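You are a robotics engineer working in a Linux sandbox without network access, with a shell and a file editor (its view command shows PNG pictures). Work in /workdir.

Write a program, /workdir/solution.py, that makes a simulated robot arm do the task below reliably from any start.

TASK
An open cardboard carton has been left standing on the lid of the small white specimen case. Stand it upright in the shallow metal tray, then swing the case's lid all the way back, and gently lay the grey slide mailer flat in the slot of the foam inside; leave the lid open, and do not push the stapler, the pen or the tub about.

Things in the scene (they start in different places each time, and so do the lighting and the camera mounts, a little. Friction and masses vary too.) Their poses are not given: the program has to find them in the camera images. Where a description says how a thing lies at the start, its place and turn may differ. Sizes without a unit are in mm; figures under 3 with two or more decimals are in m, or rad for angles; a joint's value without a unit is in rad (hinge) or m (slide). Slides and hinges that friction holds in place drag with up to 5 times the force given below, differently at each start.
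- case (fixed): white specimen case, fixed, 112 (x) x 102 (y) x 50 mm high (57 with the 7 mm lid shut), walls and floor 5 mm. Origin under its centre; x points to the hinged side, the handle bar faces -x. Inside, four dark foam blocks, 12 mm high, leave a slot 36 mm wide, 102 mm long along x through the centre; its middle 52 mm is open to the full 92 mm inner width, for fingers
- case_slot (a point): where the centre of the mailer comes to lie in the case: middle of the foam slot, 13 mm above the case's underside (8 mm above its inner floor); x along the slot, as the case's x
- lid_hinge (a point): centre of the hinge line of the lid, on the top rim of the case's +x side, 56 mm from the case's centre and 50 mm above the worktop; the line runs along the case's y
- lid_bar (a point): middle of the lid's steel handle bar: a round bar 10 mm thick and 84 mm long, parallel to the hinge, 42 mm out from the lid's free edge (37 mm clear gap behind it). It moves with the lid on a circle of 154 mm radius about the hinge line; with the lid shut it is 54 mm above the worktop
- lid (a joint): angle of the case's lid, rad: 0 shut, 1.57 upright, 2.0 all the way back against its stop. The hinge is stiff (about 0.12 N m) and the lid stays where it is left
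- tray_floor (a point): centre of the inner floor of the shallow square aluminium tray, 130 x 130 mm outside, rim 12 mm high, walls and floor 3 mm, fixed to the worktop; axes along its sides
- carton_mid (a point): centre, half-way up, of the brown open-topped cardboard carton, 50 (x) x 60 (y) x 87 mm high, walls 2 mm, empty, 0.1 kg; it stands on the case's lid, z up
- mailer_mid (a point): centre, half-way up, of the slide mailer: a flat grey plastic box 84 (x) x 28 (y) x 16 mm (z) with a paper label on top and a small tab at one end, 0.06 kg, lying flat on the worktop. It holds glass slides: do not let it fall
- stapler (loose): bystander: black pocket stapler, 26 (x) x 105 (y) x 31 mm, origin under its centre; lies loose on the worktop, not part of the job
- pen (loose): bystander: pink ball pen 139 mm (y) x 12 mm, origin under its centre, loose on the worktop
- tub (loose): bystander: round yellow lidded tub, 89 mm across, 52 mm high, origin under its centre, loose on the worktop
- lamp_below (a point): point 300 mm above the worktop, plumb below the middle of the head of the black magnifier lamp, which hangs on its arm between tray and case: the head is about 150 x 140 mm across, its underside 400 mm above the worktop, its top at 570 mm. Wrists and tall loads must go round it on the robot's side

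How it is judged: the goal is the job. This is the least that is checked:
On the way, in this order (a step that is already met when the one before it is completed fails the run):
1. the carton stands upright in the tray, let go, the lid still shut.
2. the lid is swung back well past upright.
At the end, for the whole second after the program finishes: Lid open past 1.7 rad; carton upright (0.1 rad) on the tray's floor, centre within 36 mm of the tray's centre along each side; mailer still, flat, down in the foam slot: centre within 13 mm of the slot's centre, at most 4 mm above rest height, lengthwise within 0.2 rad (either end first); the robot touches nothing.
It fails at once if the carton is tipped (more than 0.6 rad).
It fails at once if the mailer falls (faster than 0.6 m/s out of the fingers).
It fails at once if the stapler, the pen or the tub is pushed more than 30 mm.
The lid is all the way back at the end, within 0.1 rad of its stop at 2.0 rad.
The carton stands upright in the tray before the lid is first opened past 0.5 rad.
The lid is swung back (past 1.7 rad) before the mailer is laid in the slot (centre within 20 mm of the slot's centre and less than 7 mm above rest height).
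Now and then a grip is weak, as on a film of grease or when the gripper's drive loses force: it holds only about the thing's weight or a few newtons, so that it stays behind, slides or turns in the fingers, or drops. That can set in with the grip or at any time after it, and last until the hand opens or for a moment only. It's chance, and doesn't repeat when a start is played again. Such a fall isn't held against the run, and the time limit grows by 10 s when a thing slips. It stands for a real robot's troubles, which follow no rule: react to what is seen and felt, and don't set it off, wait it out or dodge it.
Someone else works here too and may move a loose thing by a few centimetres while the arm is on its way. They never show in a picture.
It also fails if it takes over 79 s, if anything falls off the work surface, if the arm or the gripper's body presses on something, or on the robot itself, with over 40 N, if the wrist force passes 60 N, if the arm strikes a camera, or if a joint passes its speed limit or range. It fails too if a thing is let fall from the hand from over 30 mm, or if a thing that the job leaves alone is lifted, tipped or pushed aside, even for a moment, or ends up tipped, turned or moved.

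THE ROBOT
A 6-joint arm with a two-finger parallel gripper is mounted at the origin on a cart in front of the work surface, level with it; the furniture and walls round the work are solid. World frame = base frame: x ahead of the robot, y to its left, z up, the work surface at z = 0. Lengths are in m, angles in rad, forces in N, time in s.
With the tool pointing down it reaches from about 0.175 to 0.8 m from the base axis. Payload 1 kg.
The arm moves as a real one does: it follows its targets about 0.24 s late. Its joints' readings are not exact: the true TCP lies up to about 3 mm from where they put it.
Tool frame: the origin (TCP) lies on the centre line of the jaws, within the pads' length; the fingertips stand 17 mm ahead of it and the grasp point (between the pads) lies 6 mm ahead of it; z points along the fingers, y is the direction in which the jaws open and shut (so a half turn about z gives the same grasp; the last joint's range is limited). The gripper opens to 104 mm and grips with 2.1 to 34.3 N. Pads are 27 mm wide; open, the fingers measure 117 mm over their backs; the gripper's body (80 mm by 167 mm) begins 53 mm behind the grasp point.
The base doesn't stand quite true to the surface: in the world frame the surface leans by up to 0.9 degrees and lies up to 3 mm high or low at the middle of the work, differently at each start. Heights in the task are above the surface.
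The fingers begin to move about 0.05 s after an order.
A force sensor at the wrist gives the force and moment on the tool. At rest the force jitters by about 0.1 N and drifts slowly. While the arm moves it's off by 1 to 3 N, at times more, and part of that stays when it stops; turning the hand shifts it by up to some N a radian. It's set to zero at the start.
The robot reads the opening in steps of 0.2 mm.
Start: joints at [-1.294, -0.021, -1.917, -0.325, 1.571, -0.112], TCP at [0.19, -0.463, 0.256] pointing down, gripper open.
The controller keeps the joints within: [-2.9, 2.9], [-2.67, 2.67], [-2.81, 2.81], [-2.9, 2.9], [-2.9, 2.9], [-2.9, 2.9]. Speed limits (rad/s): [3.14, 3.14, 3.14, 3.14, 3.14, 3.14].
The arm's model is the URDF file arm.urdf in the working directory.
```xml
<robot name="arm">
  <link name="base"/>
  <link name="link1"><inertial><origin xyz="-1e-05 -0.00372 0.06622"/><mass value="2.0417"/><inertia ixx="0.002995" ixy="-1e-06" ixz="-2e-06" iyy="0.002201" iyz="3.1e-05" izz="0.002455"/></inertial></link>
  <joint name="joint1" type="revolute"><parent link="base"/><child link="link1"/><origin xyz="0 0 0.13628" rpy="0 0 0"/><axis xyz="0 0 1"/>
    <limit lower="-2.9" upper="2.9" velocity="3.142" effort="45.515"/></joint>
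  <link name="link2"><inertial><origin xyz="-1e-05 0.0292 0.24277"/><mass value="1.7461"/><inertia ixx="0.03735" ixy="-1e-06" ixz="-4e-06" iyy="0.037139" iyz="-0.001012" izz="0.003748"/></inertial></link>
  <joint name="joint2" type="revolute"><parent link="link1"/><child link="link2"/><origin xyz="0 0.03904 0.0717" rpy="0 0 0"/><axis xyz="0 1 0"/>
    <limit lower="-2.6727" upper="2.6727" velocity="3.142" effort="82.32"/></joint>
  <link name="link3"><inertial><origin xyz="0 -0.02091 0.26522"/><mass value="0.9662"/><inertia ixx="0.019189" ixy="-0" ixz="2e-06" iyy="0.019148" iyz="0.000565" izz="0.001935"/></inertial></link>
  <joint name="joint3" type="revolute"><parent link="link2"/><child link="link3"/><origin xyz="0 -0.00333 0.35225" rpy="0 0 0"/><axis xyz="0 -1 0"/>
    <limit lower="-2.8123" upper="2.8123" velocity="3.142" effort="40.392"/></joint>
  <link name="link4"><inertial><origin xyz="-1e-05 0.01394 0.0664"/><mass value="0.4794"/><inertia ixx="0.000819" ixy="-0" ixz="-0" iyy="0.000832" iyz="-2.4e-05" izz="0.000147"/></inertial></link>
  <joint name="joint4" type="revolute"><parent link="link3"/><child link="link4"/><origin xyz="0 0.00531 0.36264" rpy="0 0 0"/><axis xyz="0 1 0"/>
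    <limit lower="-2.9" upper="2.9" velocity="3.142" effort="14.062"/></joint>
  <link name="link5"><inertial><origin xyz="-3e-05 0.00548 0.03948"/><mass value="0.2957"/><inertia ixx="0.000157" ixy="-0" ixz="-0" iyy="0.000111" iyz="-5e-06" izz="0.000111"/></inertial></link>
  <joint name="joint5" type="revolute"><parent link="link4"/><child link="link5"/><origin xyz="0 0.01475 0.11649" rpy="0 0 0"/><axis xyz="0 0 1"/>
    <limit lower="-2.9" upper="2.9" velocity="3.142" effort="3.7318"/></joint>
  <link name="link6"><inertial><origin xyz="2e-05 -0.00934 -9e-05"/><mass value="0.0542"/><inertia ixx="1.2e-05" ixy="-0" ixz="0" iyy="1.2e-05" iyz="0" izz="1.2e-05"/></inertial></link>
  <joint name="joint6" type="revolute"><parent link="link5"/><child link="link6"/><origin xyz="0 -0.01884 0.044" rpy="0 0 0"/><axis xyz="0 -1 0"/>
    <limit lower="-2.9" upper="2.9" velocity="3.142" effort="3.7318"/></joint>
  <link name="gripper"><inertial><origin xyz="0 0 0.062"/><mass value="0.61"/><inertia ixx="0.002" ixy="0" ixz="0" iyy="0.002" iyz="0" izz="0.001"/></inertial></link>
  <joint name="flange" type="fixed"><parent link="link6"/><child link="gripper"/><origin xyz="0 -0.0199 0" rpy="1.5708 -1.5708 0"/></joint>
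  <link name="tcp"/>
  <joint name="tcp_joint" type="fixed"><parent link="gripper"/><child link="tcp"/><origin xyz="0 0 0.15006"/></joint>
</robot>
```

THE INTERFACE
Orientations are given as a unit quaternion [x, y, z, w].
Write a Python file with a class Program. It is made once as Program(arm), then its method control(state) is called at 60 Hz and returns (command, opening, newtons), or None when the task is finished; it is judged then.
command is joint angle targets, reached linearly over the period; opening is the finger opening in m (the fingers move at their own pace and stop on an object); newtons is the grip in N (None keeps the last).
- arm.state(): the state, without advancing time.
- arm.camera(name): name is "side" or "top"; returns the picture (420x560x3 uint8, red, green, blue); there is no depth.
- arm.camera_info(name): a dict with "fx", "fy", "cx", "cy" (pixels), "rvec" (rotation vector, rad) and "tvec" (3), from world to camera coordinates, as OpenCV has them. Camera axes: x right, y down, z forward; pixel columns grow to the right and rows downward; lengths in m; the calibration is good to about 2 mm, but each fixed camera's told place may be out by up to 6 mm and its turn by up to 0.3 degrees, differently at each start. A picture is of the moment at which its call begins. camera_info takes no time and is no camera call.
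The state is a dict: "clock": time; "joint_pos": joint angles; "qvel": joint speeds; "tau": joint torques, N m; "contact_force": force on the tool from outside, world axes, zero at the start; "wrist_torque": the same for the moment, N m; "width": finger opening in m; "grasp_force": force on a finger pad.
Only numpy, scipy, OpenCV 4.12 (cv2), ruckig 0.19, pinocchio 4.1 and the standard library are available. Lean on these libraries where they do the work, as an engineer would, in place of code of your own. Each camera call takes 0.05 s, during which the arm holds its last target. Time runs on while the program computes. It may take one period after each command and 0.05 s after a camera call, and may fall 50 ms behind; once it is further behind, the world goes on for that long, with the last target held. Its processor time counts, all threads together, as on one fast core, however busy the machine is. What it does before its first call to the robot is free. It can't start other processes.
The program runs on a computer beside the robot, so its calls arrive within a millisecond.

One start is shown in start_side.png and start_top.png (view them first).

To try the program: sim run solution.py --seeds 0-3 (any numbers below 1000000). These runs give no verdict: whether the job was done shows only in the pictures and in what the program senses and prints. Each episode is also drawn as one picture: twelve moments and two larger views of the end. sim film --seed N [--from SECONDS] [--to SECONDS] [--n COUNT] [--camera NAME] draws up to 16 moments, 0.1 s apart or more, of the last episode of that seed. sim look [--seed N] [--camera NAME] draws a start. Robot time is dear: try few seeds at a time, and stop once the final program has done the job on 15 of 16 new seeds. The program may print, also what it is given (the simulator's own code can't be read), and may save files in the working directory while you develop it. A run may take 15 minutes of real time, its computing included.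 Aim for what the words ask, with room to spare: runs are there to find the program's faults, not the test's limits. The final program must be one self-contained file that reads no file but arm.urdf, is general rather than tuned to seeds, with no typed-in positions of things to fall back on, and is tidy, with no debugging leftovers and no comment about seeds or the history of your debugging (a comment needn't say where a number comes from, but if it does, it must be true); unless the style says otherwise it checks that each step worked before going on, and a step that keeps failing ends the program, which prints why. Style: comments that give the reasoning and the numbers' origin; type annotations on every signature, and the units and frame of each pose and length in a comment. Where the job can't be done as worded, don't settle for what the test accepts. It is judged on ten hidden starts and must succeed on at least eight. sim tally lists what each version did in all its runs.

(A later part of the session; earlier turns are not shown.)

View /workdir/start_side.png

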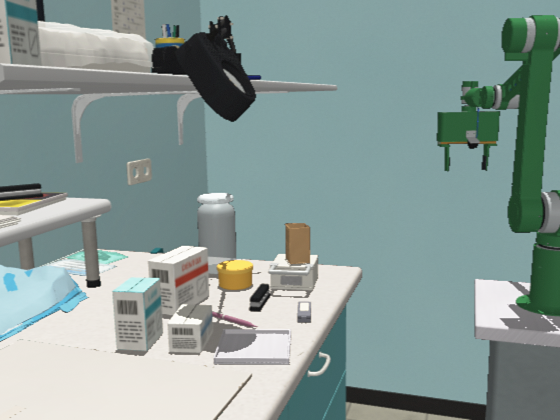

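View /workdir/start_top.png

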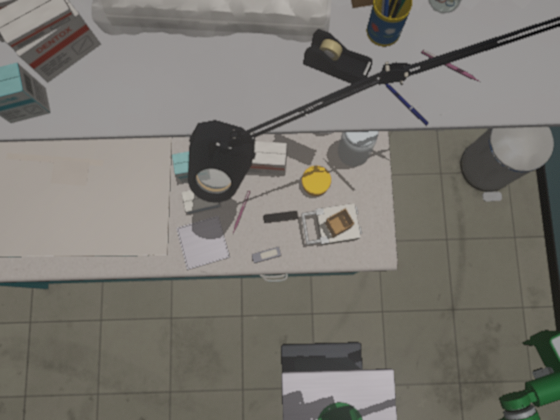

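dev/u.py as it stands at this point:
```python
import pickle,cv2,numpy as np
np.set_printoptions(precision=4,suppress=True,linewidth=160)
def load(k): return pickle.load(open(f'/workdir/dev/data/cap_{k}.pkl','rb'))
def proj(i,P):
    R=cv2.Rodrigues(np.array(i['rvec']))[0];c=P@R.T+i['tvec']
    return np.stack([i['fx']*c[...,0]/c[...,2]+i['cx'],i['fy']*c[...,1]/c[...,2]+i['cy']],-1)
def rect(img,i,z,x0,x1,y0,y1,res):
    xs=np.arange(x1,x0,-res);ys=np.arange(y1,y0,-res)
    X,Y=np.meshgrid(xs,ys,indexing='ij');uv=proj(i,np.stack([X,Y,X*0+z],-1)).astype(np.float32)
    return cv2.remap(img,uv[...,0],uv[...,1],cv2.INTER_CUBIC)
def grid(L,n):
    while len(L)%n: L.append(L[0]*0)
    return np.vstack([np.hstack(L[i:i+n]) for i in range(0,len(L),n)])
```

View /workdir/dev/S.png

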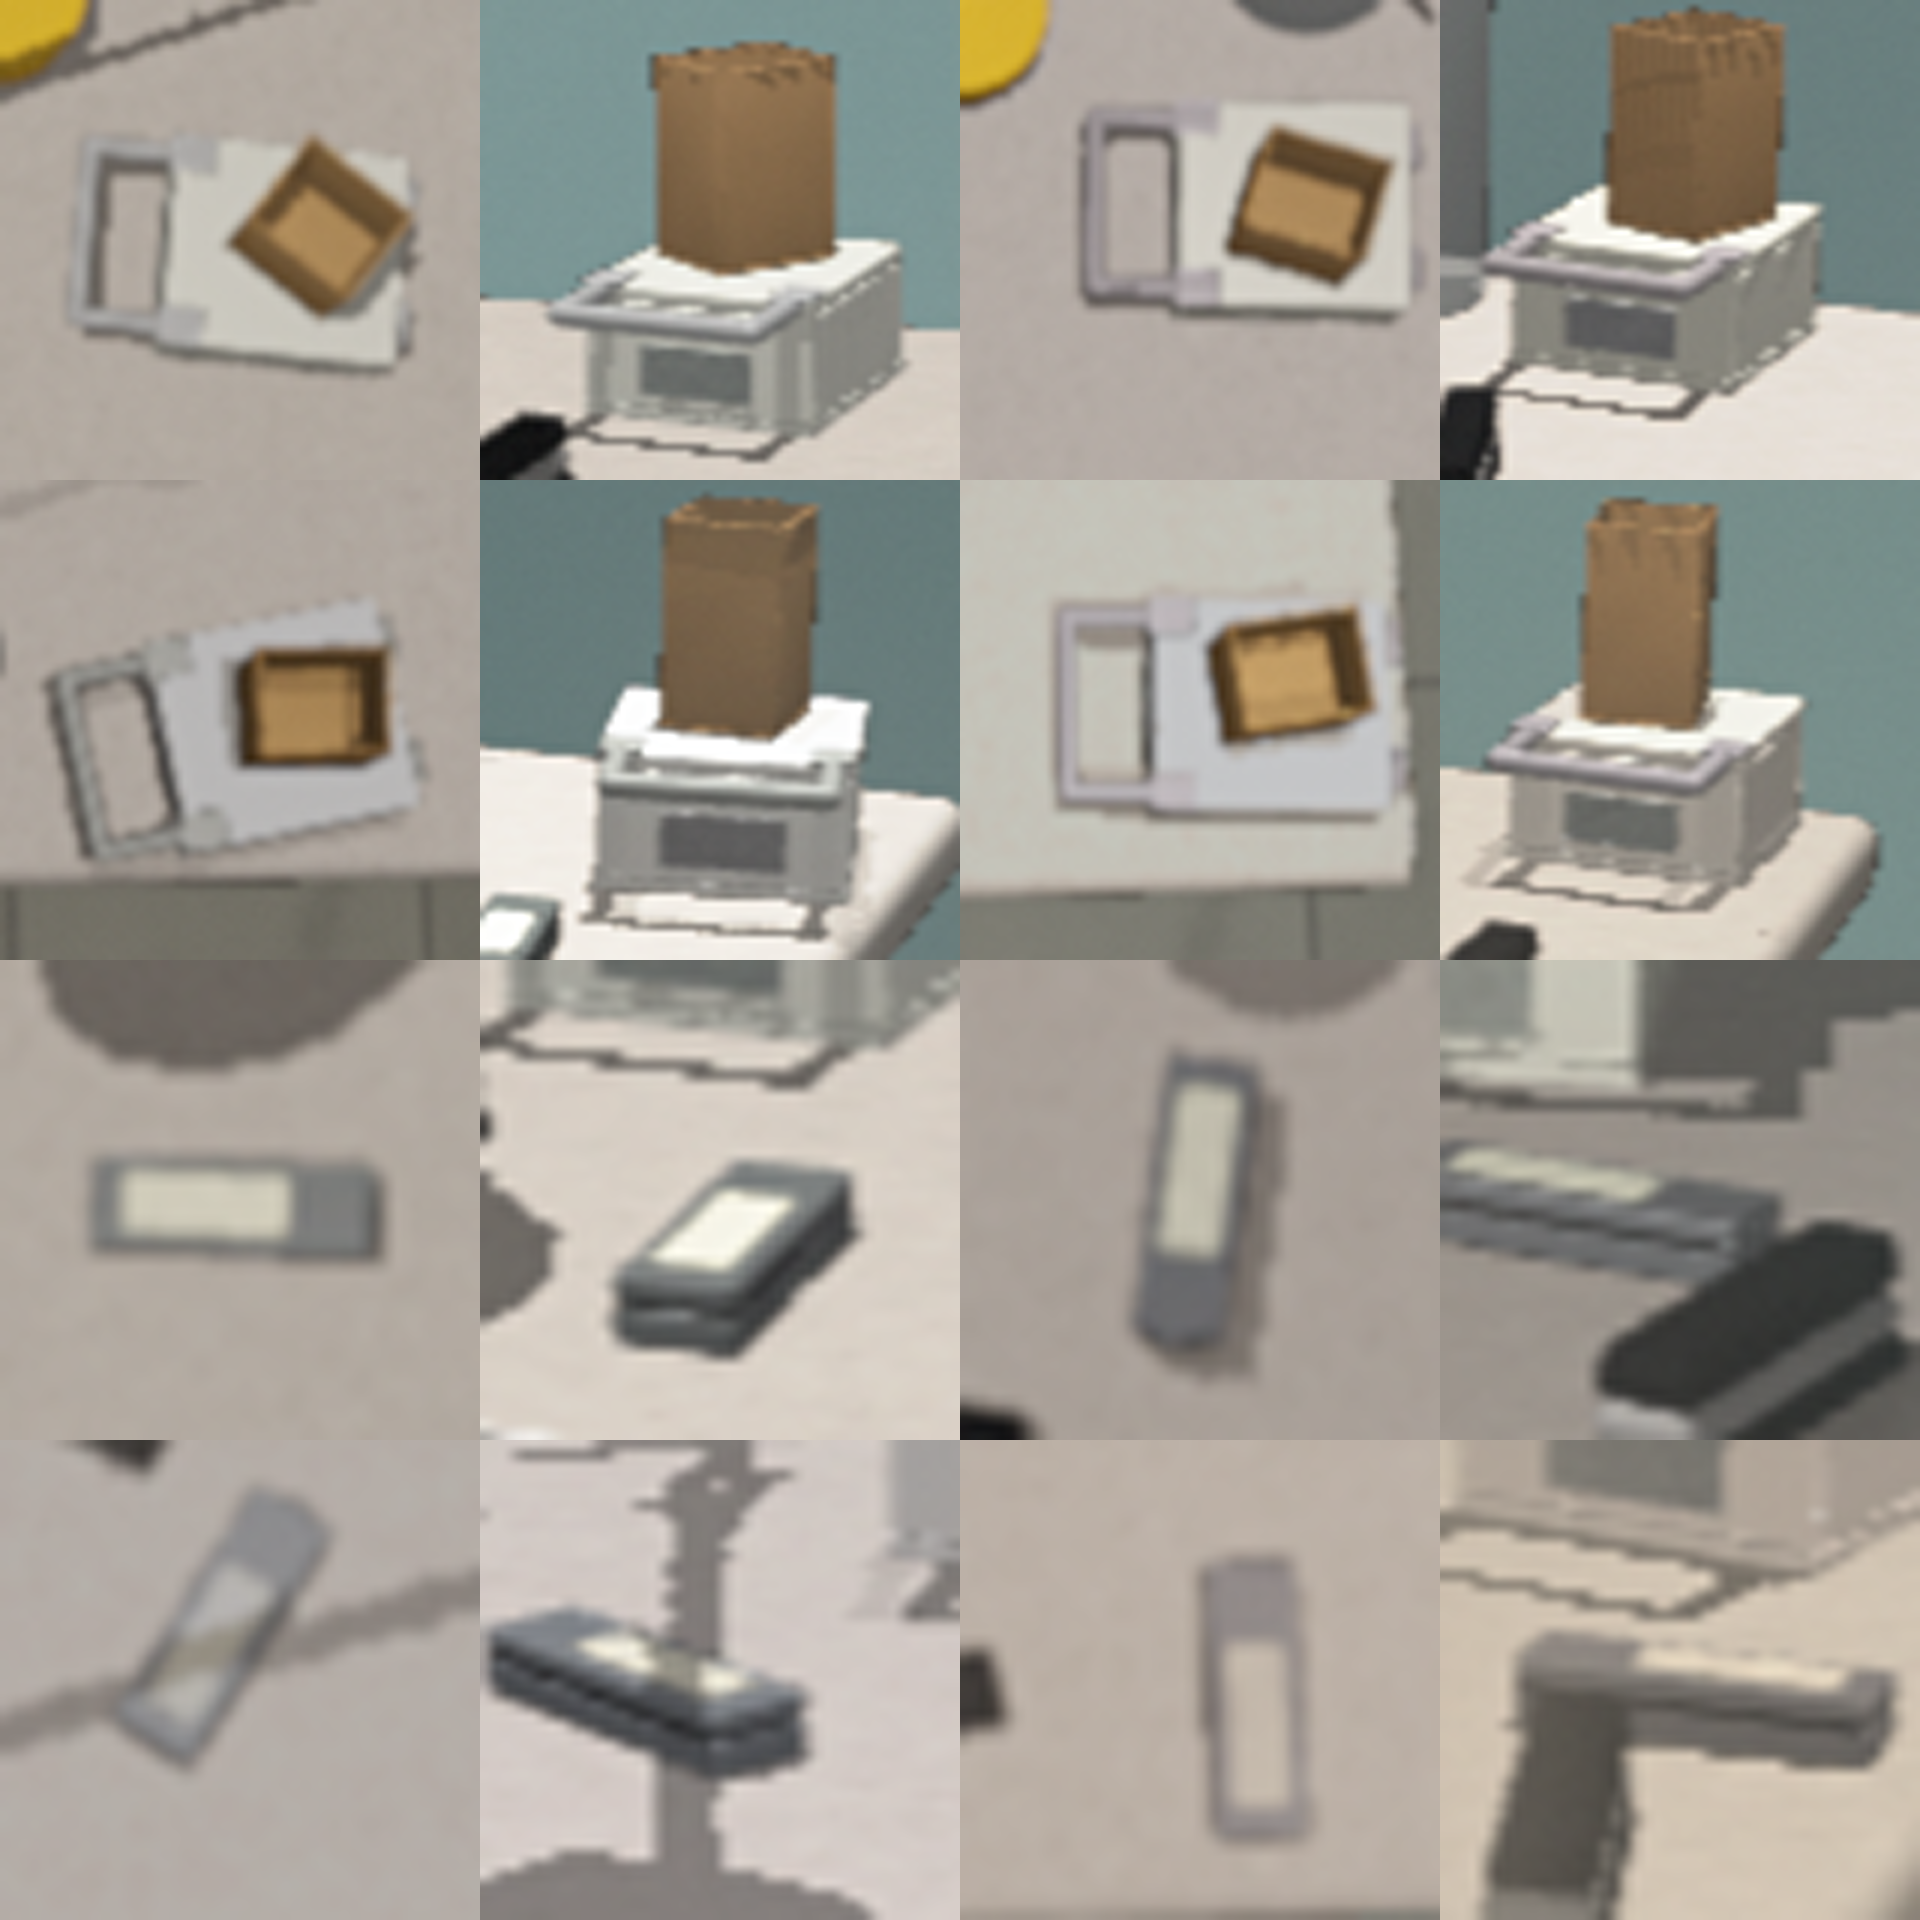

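```bash
cd /workdir/dev; cat > vis.py <<'E'
from __future__ import annotations
import itertools
from dataclasses import dataclass
from typing import Any, NamedTuple
import cv2
import numpy as np
Array = np.ndarray

def block(x, y, z):
    return np.array(list(itertools.product(x, y, z))) / 1000.0

class Part(NamedTuple):
    corners: Array
    tone: int
    weight: float = 1.0

def lid_parts(angle):
    c, s = np.cos(angle), np.sin(angle)
    turn = np.array([[c, 0, s], [0, 1, 0], [-s, 0, c]])
    h = np.array([.056, 0, .05])
    shut = [block((-56, 56), (-51, 51), (57,)), block((-103, -93), (-46, 46), (54,)),
            block((-98, -56), (38, 46), (54,)), block((-98, -56), (-46, -38), (54,))]
    return [Part((p - h) @ turn.T + h, 0) for p in shut]

CARTON = [Part(block((-25, 25), (-30, 30), (0, 87)), -1)]
MAILER = [Part(block((-42, 42), (-14, 14), (0, 16)), -1), Part(block((-34, 16), (-9.5, 9.5), (16,)), 1)]
TRAY = [Part(block((-65, 65), (-65, 65), (0, 12)), 0), Part(block((-62, 62), (-62, 62), (3,)), 0)]
CASE = lid_parts(0)
CASE_SIDE = [Part(block((-56,), (-25, 25), (10, 32)), -1, 2), Part(block((-56, 56), (-51, 51), (0, 57)), 0), Part(block((-103, -93), (-46, 46), (49, 59)), 0)]

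def to_world(poses, pts):
    poses = np.atleast_2d(poses)
    c, s = np.cos(poses[:, 3:]), np.sin(poses[:, 3:])
    x, y, z = pts.T
    return np.stack([poses[:, :1] + c * x - s * y, poses[:, 1:2] + s * x + c * y, poses[:, 2:3] + z], -1)

class View:
    def __init__(self, image, info, shift=np.zeros(3)):
        self.image = image
        self.rot = cv2.Rodrigues(np.asarray(info["rvec"], float))[0]
        self.eye = -self.rot.T @ np.asarray(info["tvec"], float) + shift
        self.focal = np.array([info["fx"], info["fy"]]); self.centre = np.array([info["cx"], info["cy"]])
        rgb = image.astype(np.float32)
        level = cv2.GaussianBlur(rgb, (0, 0), 2.0) + 10
        gx = cv2.Scharr(rgb, -1, 1, 0, scale=1 / 32) / level
        gy = cv2.Scharr(rgb, -1, 0, 1, scale=1 / 32) / level
        mean = np.full((1, 3), 1 / 3, np.float32)
        xx, yy, xy = (cv2.transform(a * b, mean) for a, b in ((gx, gx), (gy, gy), (gx, gy)))
        size = np.sqrt(xx + yy) + 1e-6
        scale = cv2.GaussianBlur(size, (0, 0), 1.5) + 0.02
        self.edges = cv2.merge([cv2.transform(gx, mean) / scale, cv2.transform(gy, mean) / scale, (xx - yy) / size / scale, 2 * xy / size / scale])
    def project(self, p):
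        c = (p - self.eye) @ self.rot.T
        return c[..., :2] / c[..., 2:] * self.focal + self.centre
    def lift(self, px, z):
        ray = np.append((px - self.centre) / self.focal, 1) @ self.rot
        return self.eye + ray * (z - self.eye[2]) / ray[2]
    def outline(self, model, pose):
        pts, ws = [], []
        for part in model:
            px = self.project(to_world(pose, part.corners)[0])
            hull = cv2.convexHull(px.astype(np.float32), returnPoints=False)[:, 0]
            for a, b in zip(hull, np.roll(hull, -1)):
                d = px[b] - px[a]; n = int(np.hypot(*d) / 1.5)
                if n:
                    t = (np.arange(n)[:, None] + .5) / n
                    pts.append(part.corners[a] * (1 - t) + part.corners[b] * t)
                    inward = np.arctan2(d[0], -d[1])
                    w = [part.tone * np.cos(inward), part.tone * np.sin(inward), 0, 0] if part.tone else [0, 0, np.cos(2 * inward), np.sin(2 * inward)]
                    ws.append(np.tile(w, (n, 1)) * part.weight)
        ws = np.vstack(ws)
        return np.vstack(pts), (ws / np.linalg.norm(ws, axis=1).sum()).astype(np.float32)
    def scores(self, model, poses):
        poses = np.atleast_2d(poses)
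        pts, w = self.outline(model, poses[len(poses) // 2])
        px = self.project(to_world(poses, pts)).astype(np.float32)
        return cv2.remap(self.edges, px, None, cv2.INTER_LINEAR).reshape(len(poses), -1) @ w.ravel()
    def refine(self, model, pose, step=(.002, .002, 0, .04), rounds=4):
        grid = np.array(list(itertools.product(*[np.arange(-2, 3) * s if s else [0.] for s in step])))
        for k in range(rounds):
            poses = pose + grid / 2 ** k
            sc = self.scores(model, poses); pose = poses[sc.argmax()]
        return pose, float(sc.max())
    def search(self, model, centre, reach, yaws, count=4):
        box = self.project(centre + np.array([[a * reach[0], b * reach[1], 0] for a in (-1, 1) for b in (-1, 1)]))
        lo, hi = np.floor(box.min(0)).astype(int), np.ceil(box.max(0)).astype(int)
        origin = self.project(centre)
        tm = [self.outline(model, np.append(centre, y)) for y in yaws]
        off = [np.round(self.project(to_world(np.append(centre, y), p)[0]) - origin).astype(int) for y, (p, _) in zip(yaws, tm)]
        r = max(np.abs(o).max() for o in off)
        size = hi - lo + 1 + 2 * r
        crop = cv2.warpAffine(self.edges, np.array([[1., 0, r - lo[0]], [0, 1, r - lo[1]]]), tuple(size), flags=cv2.INTER_NEAREST)
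        crop = cv2.GaussianBlur(crop, (0, 0), .6)
        maps = []
        for o, (_, w) in zip(off, tm):
            k = np.zeros((2 * r + 1, 2 * r + 1, 4), np.float32)
            np.add.at(k, (o[:, 1] + r, o[:, 0] + r), w)
            maps.append(cv2.matchTemplate(crop, k, cv2.TM_CCORR))
        maps = np.array(maps); out = []
        for _ in range(count):
            i, v, u = np.unravel_index(maps.argmax(), maps.shape)
            out.append(self.refine(model, np.append(self.lift(lo + (u, v), centre[2]), yaws[i])))
            near = np.cos(yaws - yaws[i]) > np.cos(.35)
            maps[near, max(v - 4, 0):v + 5, max(u - 4, 0):u + 5] = -1
        return sorted(out, key=lambda f: -f[1])
    def brown(self):
        return cv2.inRange(cv2.cvtColor(self.image, cv2.COLOR_RGB2HSV), (10, 95, 35), (20, 215, 255))
E
cat > t1.py <<'E'
from u import *
from vis import *
import time,sys
cv2.setNumThreads(1)
def draw(im,v,model,pose,col,o,s):
    for p in model:
        px=(v.project(to_world(pose,p.corners)[0])-o+.5)*s-.5
        cv2.polylines(im,[cv2.convexHull((px*16).astype(np.int32))],True,col,1,cv2.LINE_AA,4)
L=[];S=[]
for k in range(12):
    d=load(k);t=time.process_time();v=View(d['top'][0],d['top_info']);sv=View(d['side'][0],d['side_info']);t1=time.process_time()
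    m=cv2.morphologyEx(v.brown(),cv2.MORPH_OPEN,np.ones((5,5),np.uint8));n,_,st,ce=cv2.connectedComponentsWithStats(m)
    c=[(st[i,4],v.lift(ce[i],.11)) for i in range(1,n)];c=[a for a in c if .4<a[1][0]<.8 and -.3<a[1][1]<.6]
    p=max(c,key=lambda a:a[0])[1];p[2]=.057
    ca=v.search(CARTON,p,(.012,.012),np.arange(0,np.pi,.1),3)
    p=ca[0][0][:3].copy();p[2]=0
    cs=v.search(CASE,p,(.05,.05),np.arange(0,2*np.pi,.07),3)
    tr=v.search(TRAY,np.array([.58,.15,0]),(.18,.4),np.arange(0,np.pi/2,.07),3)
    ma=v.search(MAILER,np.array([.58,.15,0]),(.18,.4),np.arange(0,2*np.pi,.13),4)
    print(k,[a[0] for a in c],t1-t,time.process_time()-t1)
    o=np.array([150,170]);s=4;im=cv2.resize(d['top'][0][170:300,150:400,::-1],None,fx=s,fy=s,interpolation=cv2.INTER_CUBIC)
    o2=np.array([170,210]);im2=cv2.resize(d['side'][0][210:380,170:370,::-1],None,fx=s,fy=s,interpolation=cv2.INTER_CUBIC)
    for nm,M,M2,f in(('carton',CARTON,CARTON,ca),('case',CASE,CASE_SIDE,cs),('tray',TRAY,TRAY,tr),('mailer',MAILER,MAILER,ma)):
        ps,sc=sv.refine(M2,f[0][0],(.006,0,.006,0),5)
        print('  ',nm,f[0][0],np.array([a[1] for a in f]).round(2),'side',((ps-f[0][0])*1000).round(1),round(sc,2));draw(im,v,M,f[0][0],(0,0,255),o,s);draw(im2,sv,M2,ps,(0,0,255),o2,s)
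    L.append(im);S.append(im2)
cv2.imwrite('T.png',grid(L[:8],2));cv2.imwrite('S.png',grid(S[:6],3))
E
python3 t1.py
```

View /workdir/dev/T.png

View /workdir/dev/S.png

```text
0 [np.int32(434)] 0.12257624699999992 8.637727003
   carton [ 0.5819 -0.0772  0.057   2.46  ] [1.04 0.88 0.73] side [-1.9  0.  -8.6  0. ] 1.17
   case [ 0.5803 -0.0673  0.      4.61  ] [0.7  0.44 0.44] side [-3.8  0.  -8.2  0. ] 0.79
   tray [0.5207 0.3646 0.     1.465 ] [0.56 0.56 0.53] side [-5.2  0.  -4.5  0. ] 0.79
   mailer [0.5168 0.1725 0.     4.67  ] [1.09 0.87 0.85 0.65] side [-3.4  0.  -6.8  0. ] 1.23
1 [np.int32(416)] 0.049721741999999125 8.752846927000002
   carton [ 0.4943 -0.0486  0.057   2.135 ] [1.18 0.87 0.71] side [0.  0.  2.6 0. ] 1.01
   case [ 0.4966 -0.0564  0.      4.685 ] [0.69 0.5  0.45] side [-1.1  0.   4.5  0. ] 0.79
   tray [0.5417 0.3588 0.     1.405 ] [0.59 0.53 0.5 ] side [1.1 0.  0.8 0. ] 0.42
   mailer [0.5238 0.0945 0.     1.61  ] [0.94 0.81 0.74 0.72] side [0.  0.  4.5 0. ] 0.88
2 [np.int32(399)] 0.042196544999999475 8.831782888
   carton [0.5102 0.05   0.057  1.95  ] [1.08 0.63 0.53] side [ 4.9  0.  -8.2  0. ] 1.08
   case [0.5172 0.0376 0.     4.83  ] [0.59 0.52 0.48] side [ 4.1  0.  -9.8  0. ] 0.77
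   tray [0.5288 0.3497 0.     0.115 ] [0.69 0.57 0.56] side [ 5.2  0.  -7.1  0. ] 0.65
   mailer [0.5179 0.2068 0.     4.955 ] [0.93 0.77 0.75 0.7 ] side [ 2.2  0.  -7.5  0. ] 1.02
3 [np.int32(424)] 0.0414291949999992 9.103057165
   carton [ 0.6099 -0.0938  0.057   2.805 ] [1.19 0.96 0.6 ] side [0.8 0.  3.4 0. ] 1.01
   case [ 0.621  -0.0946  0.      4.665 ] [0.82 0.66 0.52] side [-0.4  0.   3.   0. ] 0.83
   tray [0.5209 0.3826 0.     0.05  ] [0.61 0.61 0.6 ] side [-2.3  0.   6.4  0. ] 0.78
   mailer [0.519  0.1692 0.     4.805 ] [0.81 0.68 0.65 0.56] side [2.2 0.  0.4 0. ] 1.26
4 [np.int32(437)] 0.033531166999999584 9.110035469000003
   carton [ 0.5175 -0.1142  0.057   0.12  ] [1.18 1.18 0.81] side [10.1  0.  -1.5  0. ] 1.07
   case [ 0.5122 -0.1131  0.      4.675 ] [0.7  0.69 0.51] side [ 6.   0.  -1.5  0. ] 0.78
   tray [0.5334 0.4024 0.     0.105 ] [0.71 0.66 0.66] side [10.5  0.  -3.4  0. ] 0.88
   mailer [0.6071 0.1109 0.     4.51  ] [1.03 0.85 0.77 0.56] side [ 8.6  0.  -3.4  0. ] 1.09
5 [np.int32(398)] 0.03727030900000017 9.123066483000002
   carton [ 0.5557 -0.0471  0.057   0.305 ] [1.13 0.89 0.74] side [ 2.6  0.  -4.5  0. ] 0.78
   case [ 0.569  -0.0507  0.      4.635 ] [0.67 0.56 0.44] side [ 1.9  0.  -3.8  0. ] 0.88
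   tray [0.5276 0.3683 0.     0.27  ] [0.59 0.56 0.46] side [ 4.1  0.  -0.8  0. ] 0.8
   mailer [0.494  0.2186 0.     1.55  ] [1.07 0.9  0.78 0.59] side [ 2.2  0.  -0.4  0. ] 1.15
6 [np.int32(269)] 0.0423381169999999 8.914939699999998
   carton [ 0.5241 -0.1006  0.057   2.94  ] [1.27 1.23 0.77] side [-2.2  0.   3.4  0. ] 1.16
   case [ 0.5125 -0.0881  0.      4.775 ] [0.6  0.59 0.49] side [12.4  0.   4.5  0. ] 0.78
   tray [0.5071 0.4077 0.     0.28  ] [0.67 0.61 0.61] side [-0.8  0.   3.4  0. ] 0.86
   mailer [0.5891 0.1081 0.     5.765 ] [0.89 0.74 0.63 0.51] side [-1.9  0.   2.3  0. ] 1.0
7 [np.int32(414)] 0.05314890000000361 9.090970664999993
   carton [ 0.5083 -0.0646  0.057   3.12  ] [1.16 1.16 0.62] side [ 0.4  0.  -1.1  0. ] 1.0
   case [ 0.5058 -0.0518  0.      4.885 ] [0.65 0.6  0.4 ] side [-0.4  0.   1.1  0. ] 0.92
   tray [ 0.5196  0.3726  0.     -0.04  ] [0.71 0.71 0.59] side [-0.7  0.   4.1  0. ] 0.85
   mailer [0.5462 0.1164 0.     4.83  ] [1.11 0.92 0.8  0.65] side [0.4 0.  0.8 0. ] 1.21
8 [np.int32(382)] 0.03864042499999698 9.232492073999992
   carton [0.5038 0.0519 0.057  0.355 ] [1.24 0.81 0.58] side [-0.8  0.   7.9  0. ] 1.15
   case [0.505  0.0448 0.     4.66  ] [0.76 0.61 0.56] side [-2.6  0.   7.1  0. ] 0.73
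   tray [0.514  0.3719 0.     1.385 ] [0.59 0.55 0.54] side [-1.5  0.   4.9  0. ] 0.82
   mailer [0.6062 0.036  0.     1.46  ] [0.97 0.85 0.75 0.57] side [-2.2  0.   7.1  0. ] 0.94
9 [np.int32(448)] 0.04459403200000622 9.122137757999994
   carton [ 0.5997 -0.0335  0.057   0.17  ] [1.14 1.11 0.8 ] side [  1.1   0.  -13.1   0. ] 1.0
   case [ 0.5856 -0.0229  0.      4.905 ] [0.74 0.55 0.53] side [ -1.1   0.  -12.4   0. ] 0.78
   tray [ 0.5828 -0.0285  0.      0.205 ] [0.6  0.5  0.45] side [  0.    0.  -12.8   0. ] 0.35
   mailer [0.6159 0.1573 0.     1.75  ] [0.81 0.65 0.63 0.63] side [ -0.4   0.  -13.5   0. ] 1.14
10 [np.int32(474)] 0.04878780700001073 9.310952493999991
   carton [ 0.6211 -0.0472  0.057   3.245 ] [1.13 1.13 0.88] side [21.4  0.   0.4  0. ] 1.1
   case [ 0.6134 -0.0524  0.      4.91  ] [0.69 0.49 0.45] side [20.2  0.   0.4  0. ] 0.75
   tray [0.5013 0.3809 0.     1.44  ] [0.79 0.79 0.6 ] side [16.9  0.   1.5  0. ] 0.56
   mailer [0.5225 0.1147 0.     3.02  ] [0.89 0.74 0.72 0.63] side [20.6  0.  -1.1  0. ] 0.68
11 [np.int32(425)] 0.047879591999986815 9.037499912000001
   carton [ 0.5546 -0.1105  0.057   0.165 ] [1.19 1.16 0.71] side [ 3.4  0.  -5.6  0. ] 1.02
   case [ 0.5463 -0.1024  0.      4.525 ] [0.63 0.57 0.43] side [ 2.3  0.  -4.9  0. ] 0.74
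   tray [ 0.5625 -0.1172  0.      1.39  ] [0.55 0.48 0.45] side [ 1.5  0.  -9.8  0. ] 0.42
   mailer [0.497  0.0984 0.     0.025 ] [0.91 0.74 0.63 0.53] side [ 2.6  0.  -2.6  0. ] 0.85
```

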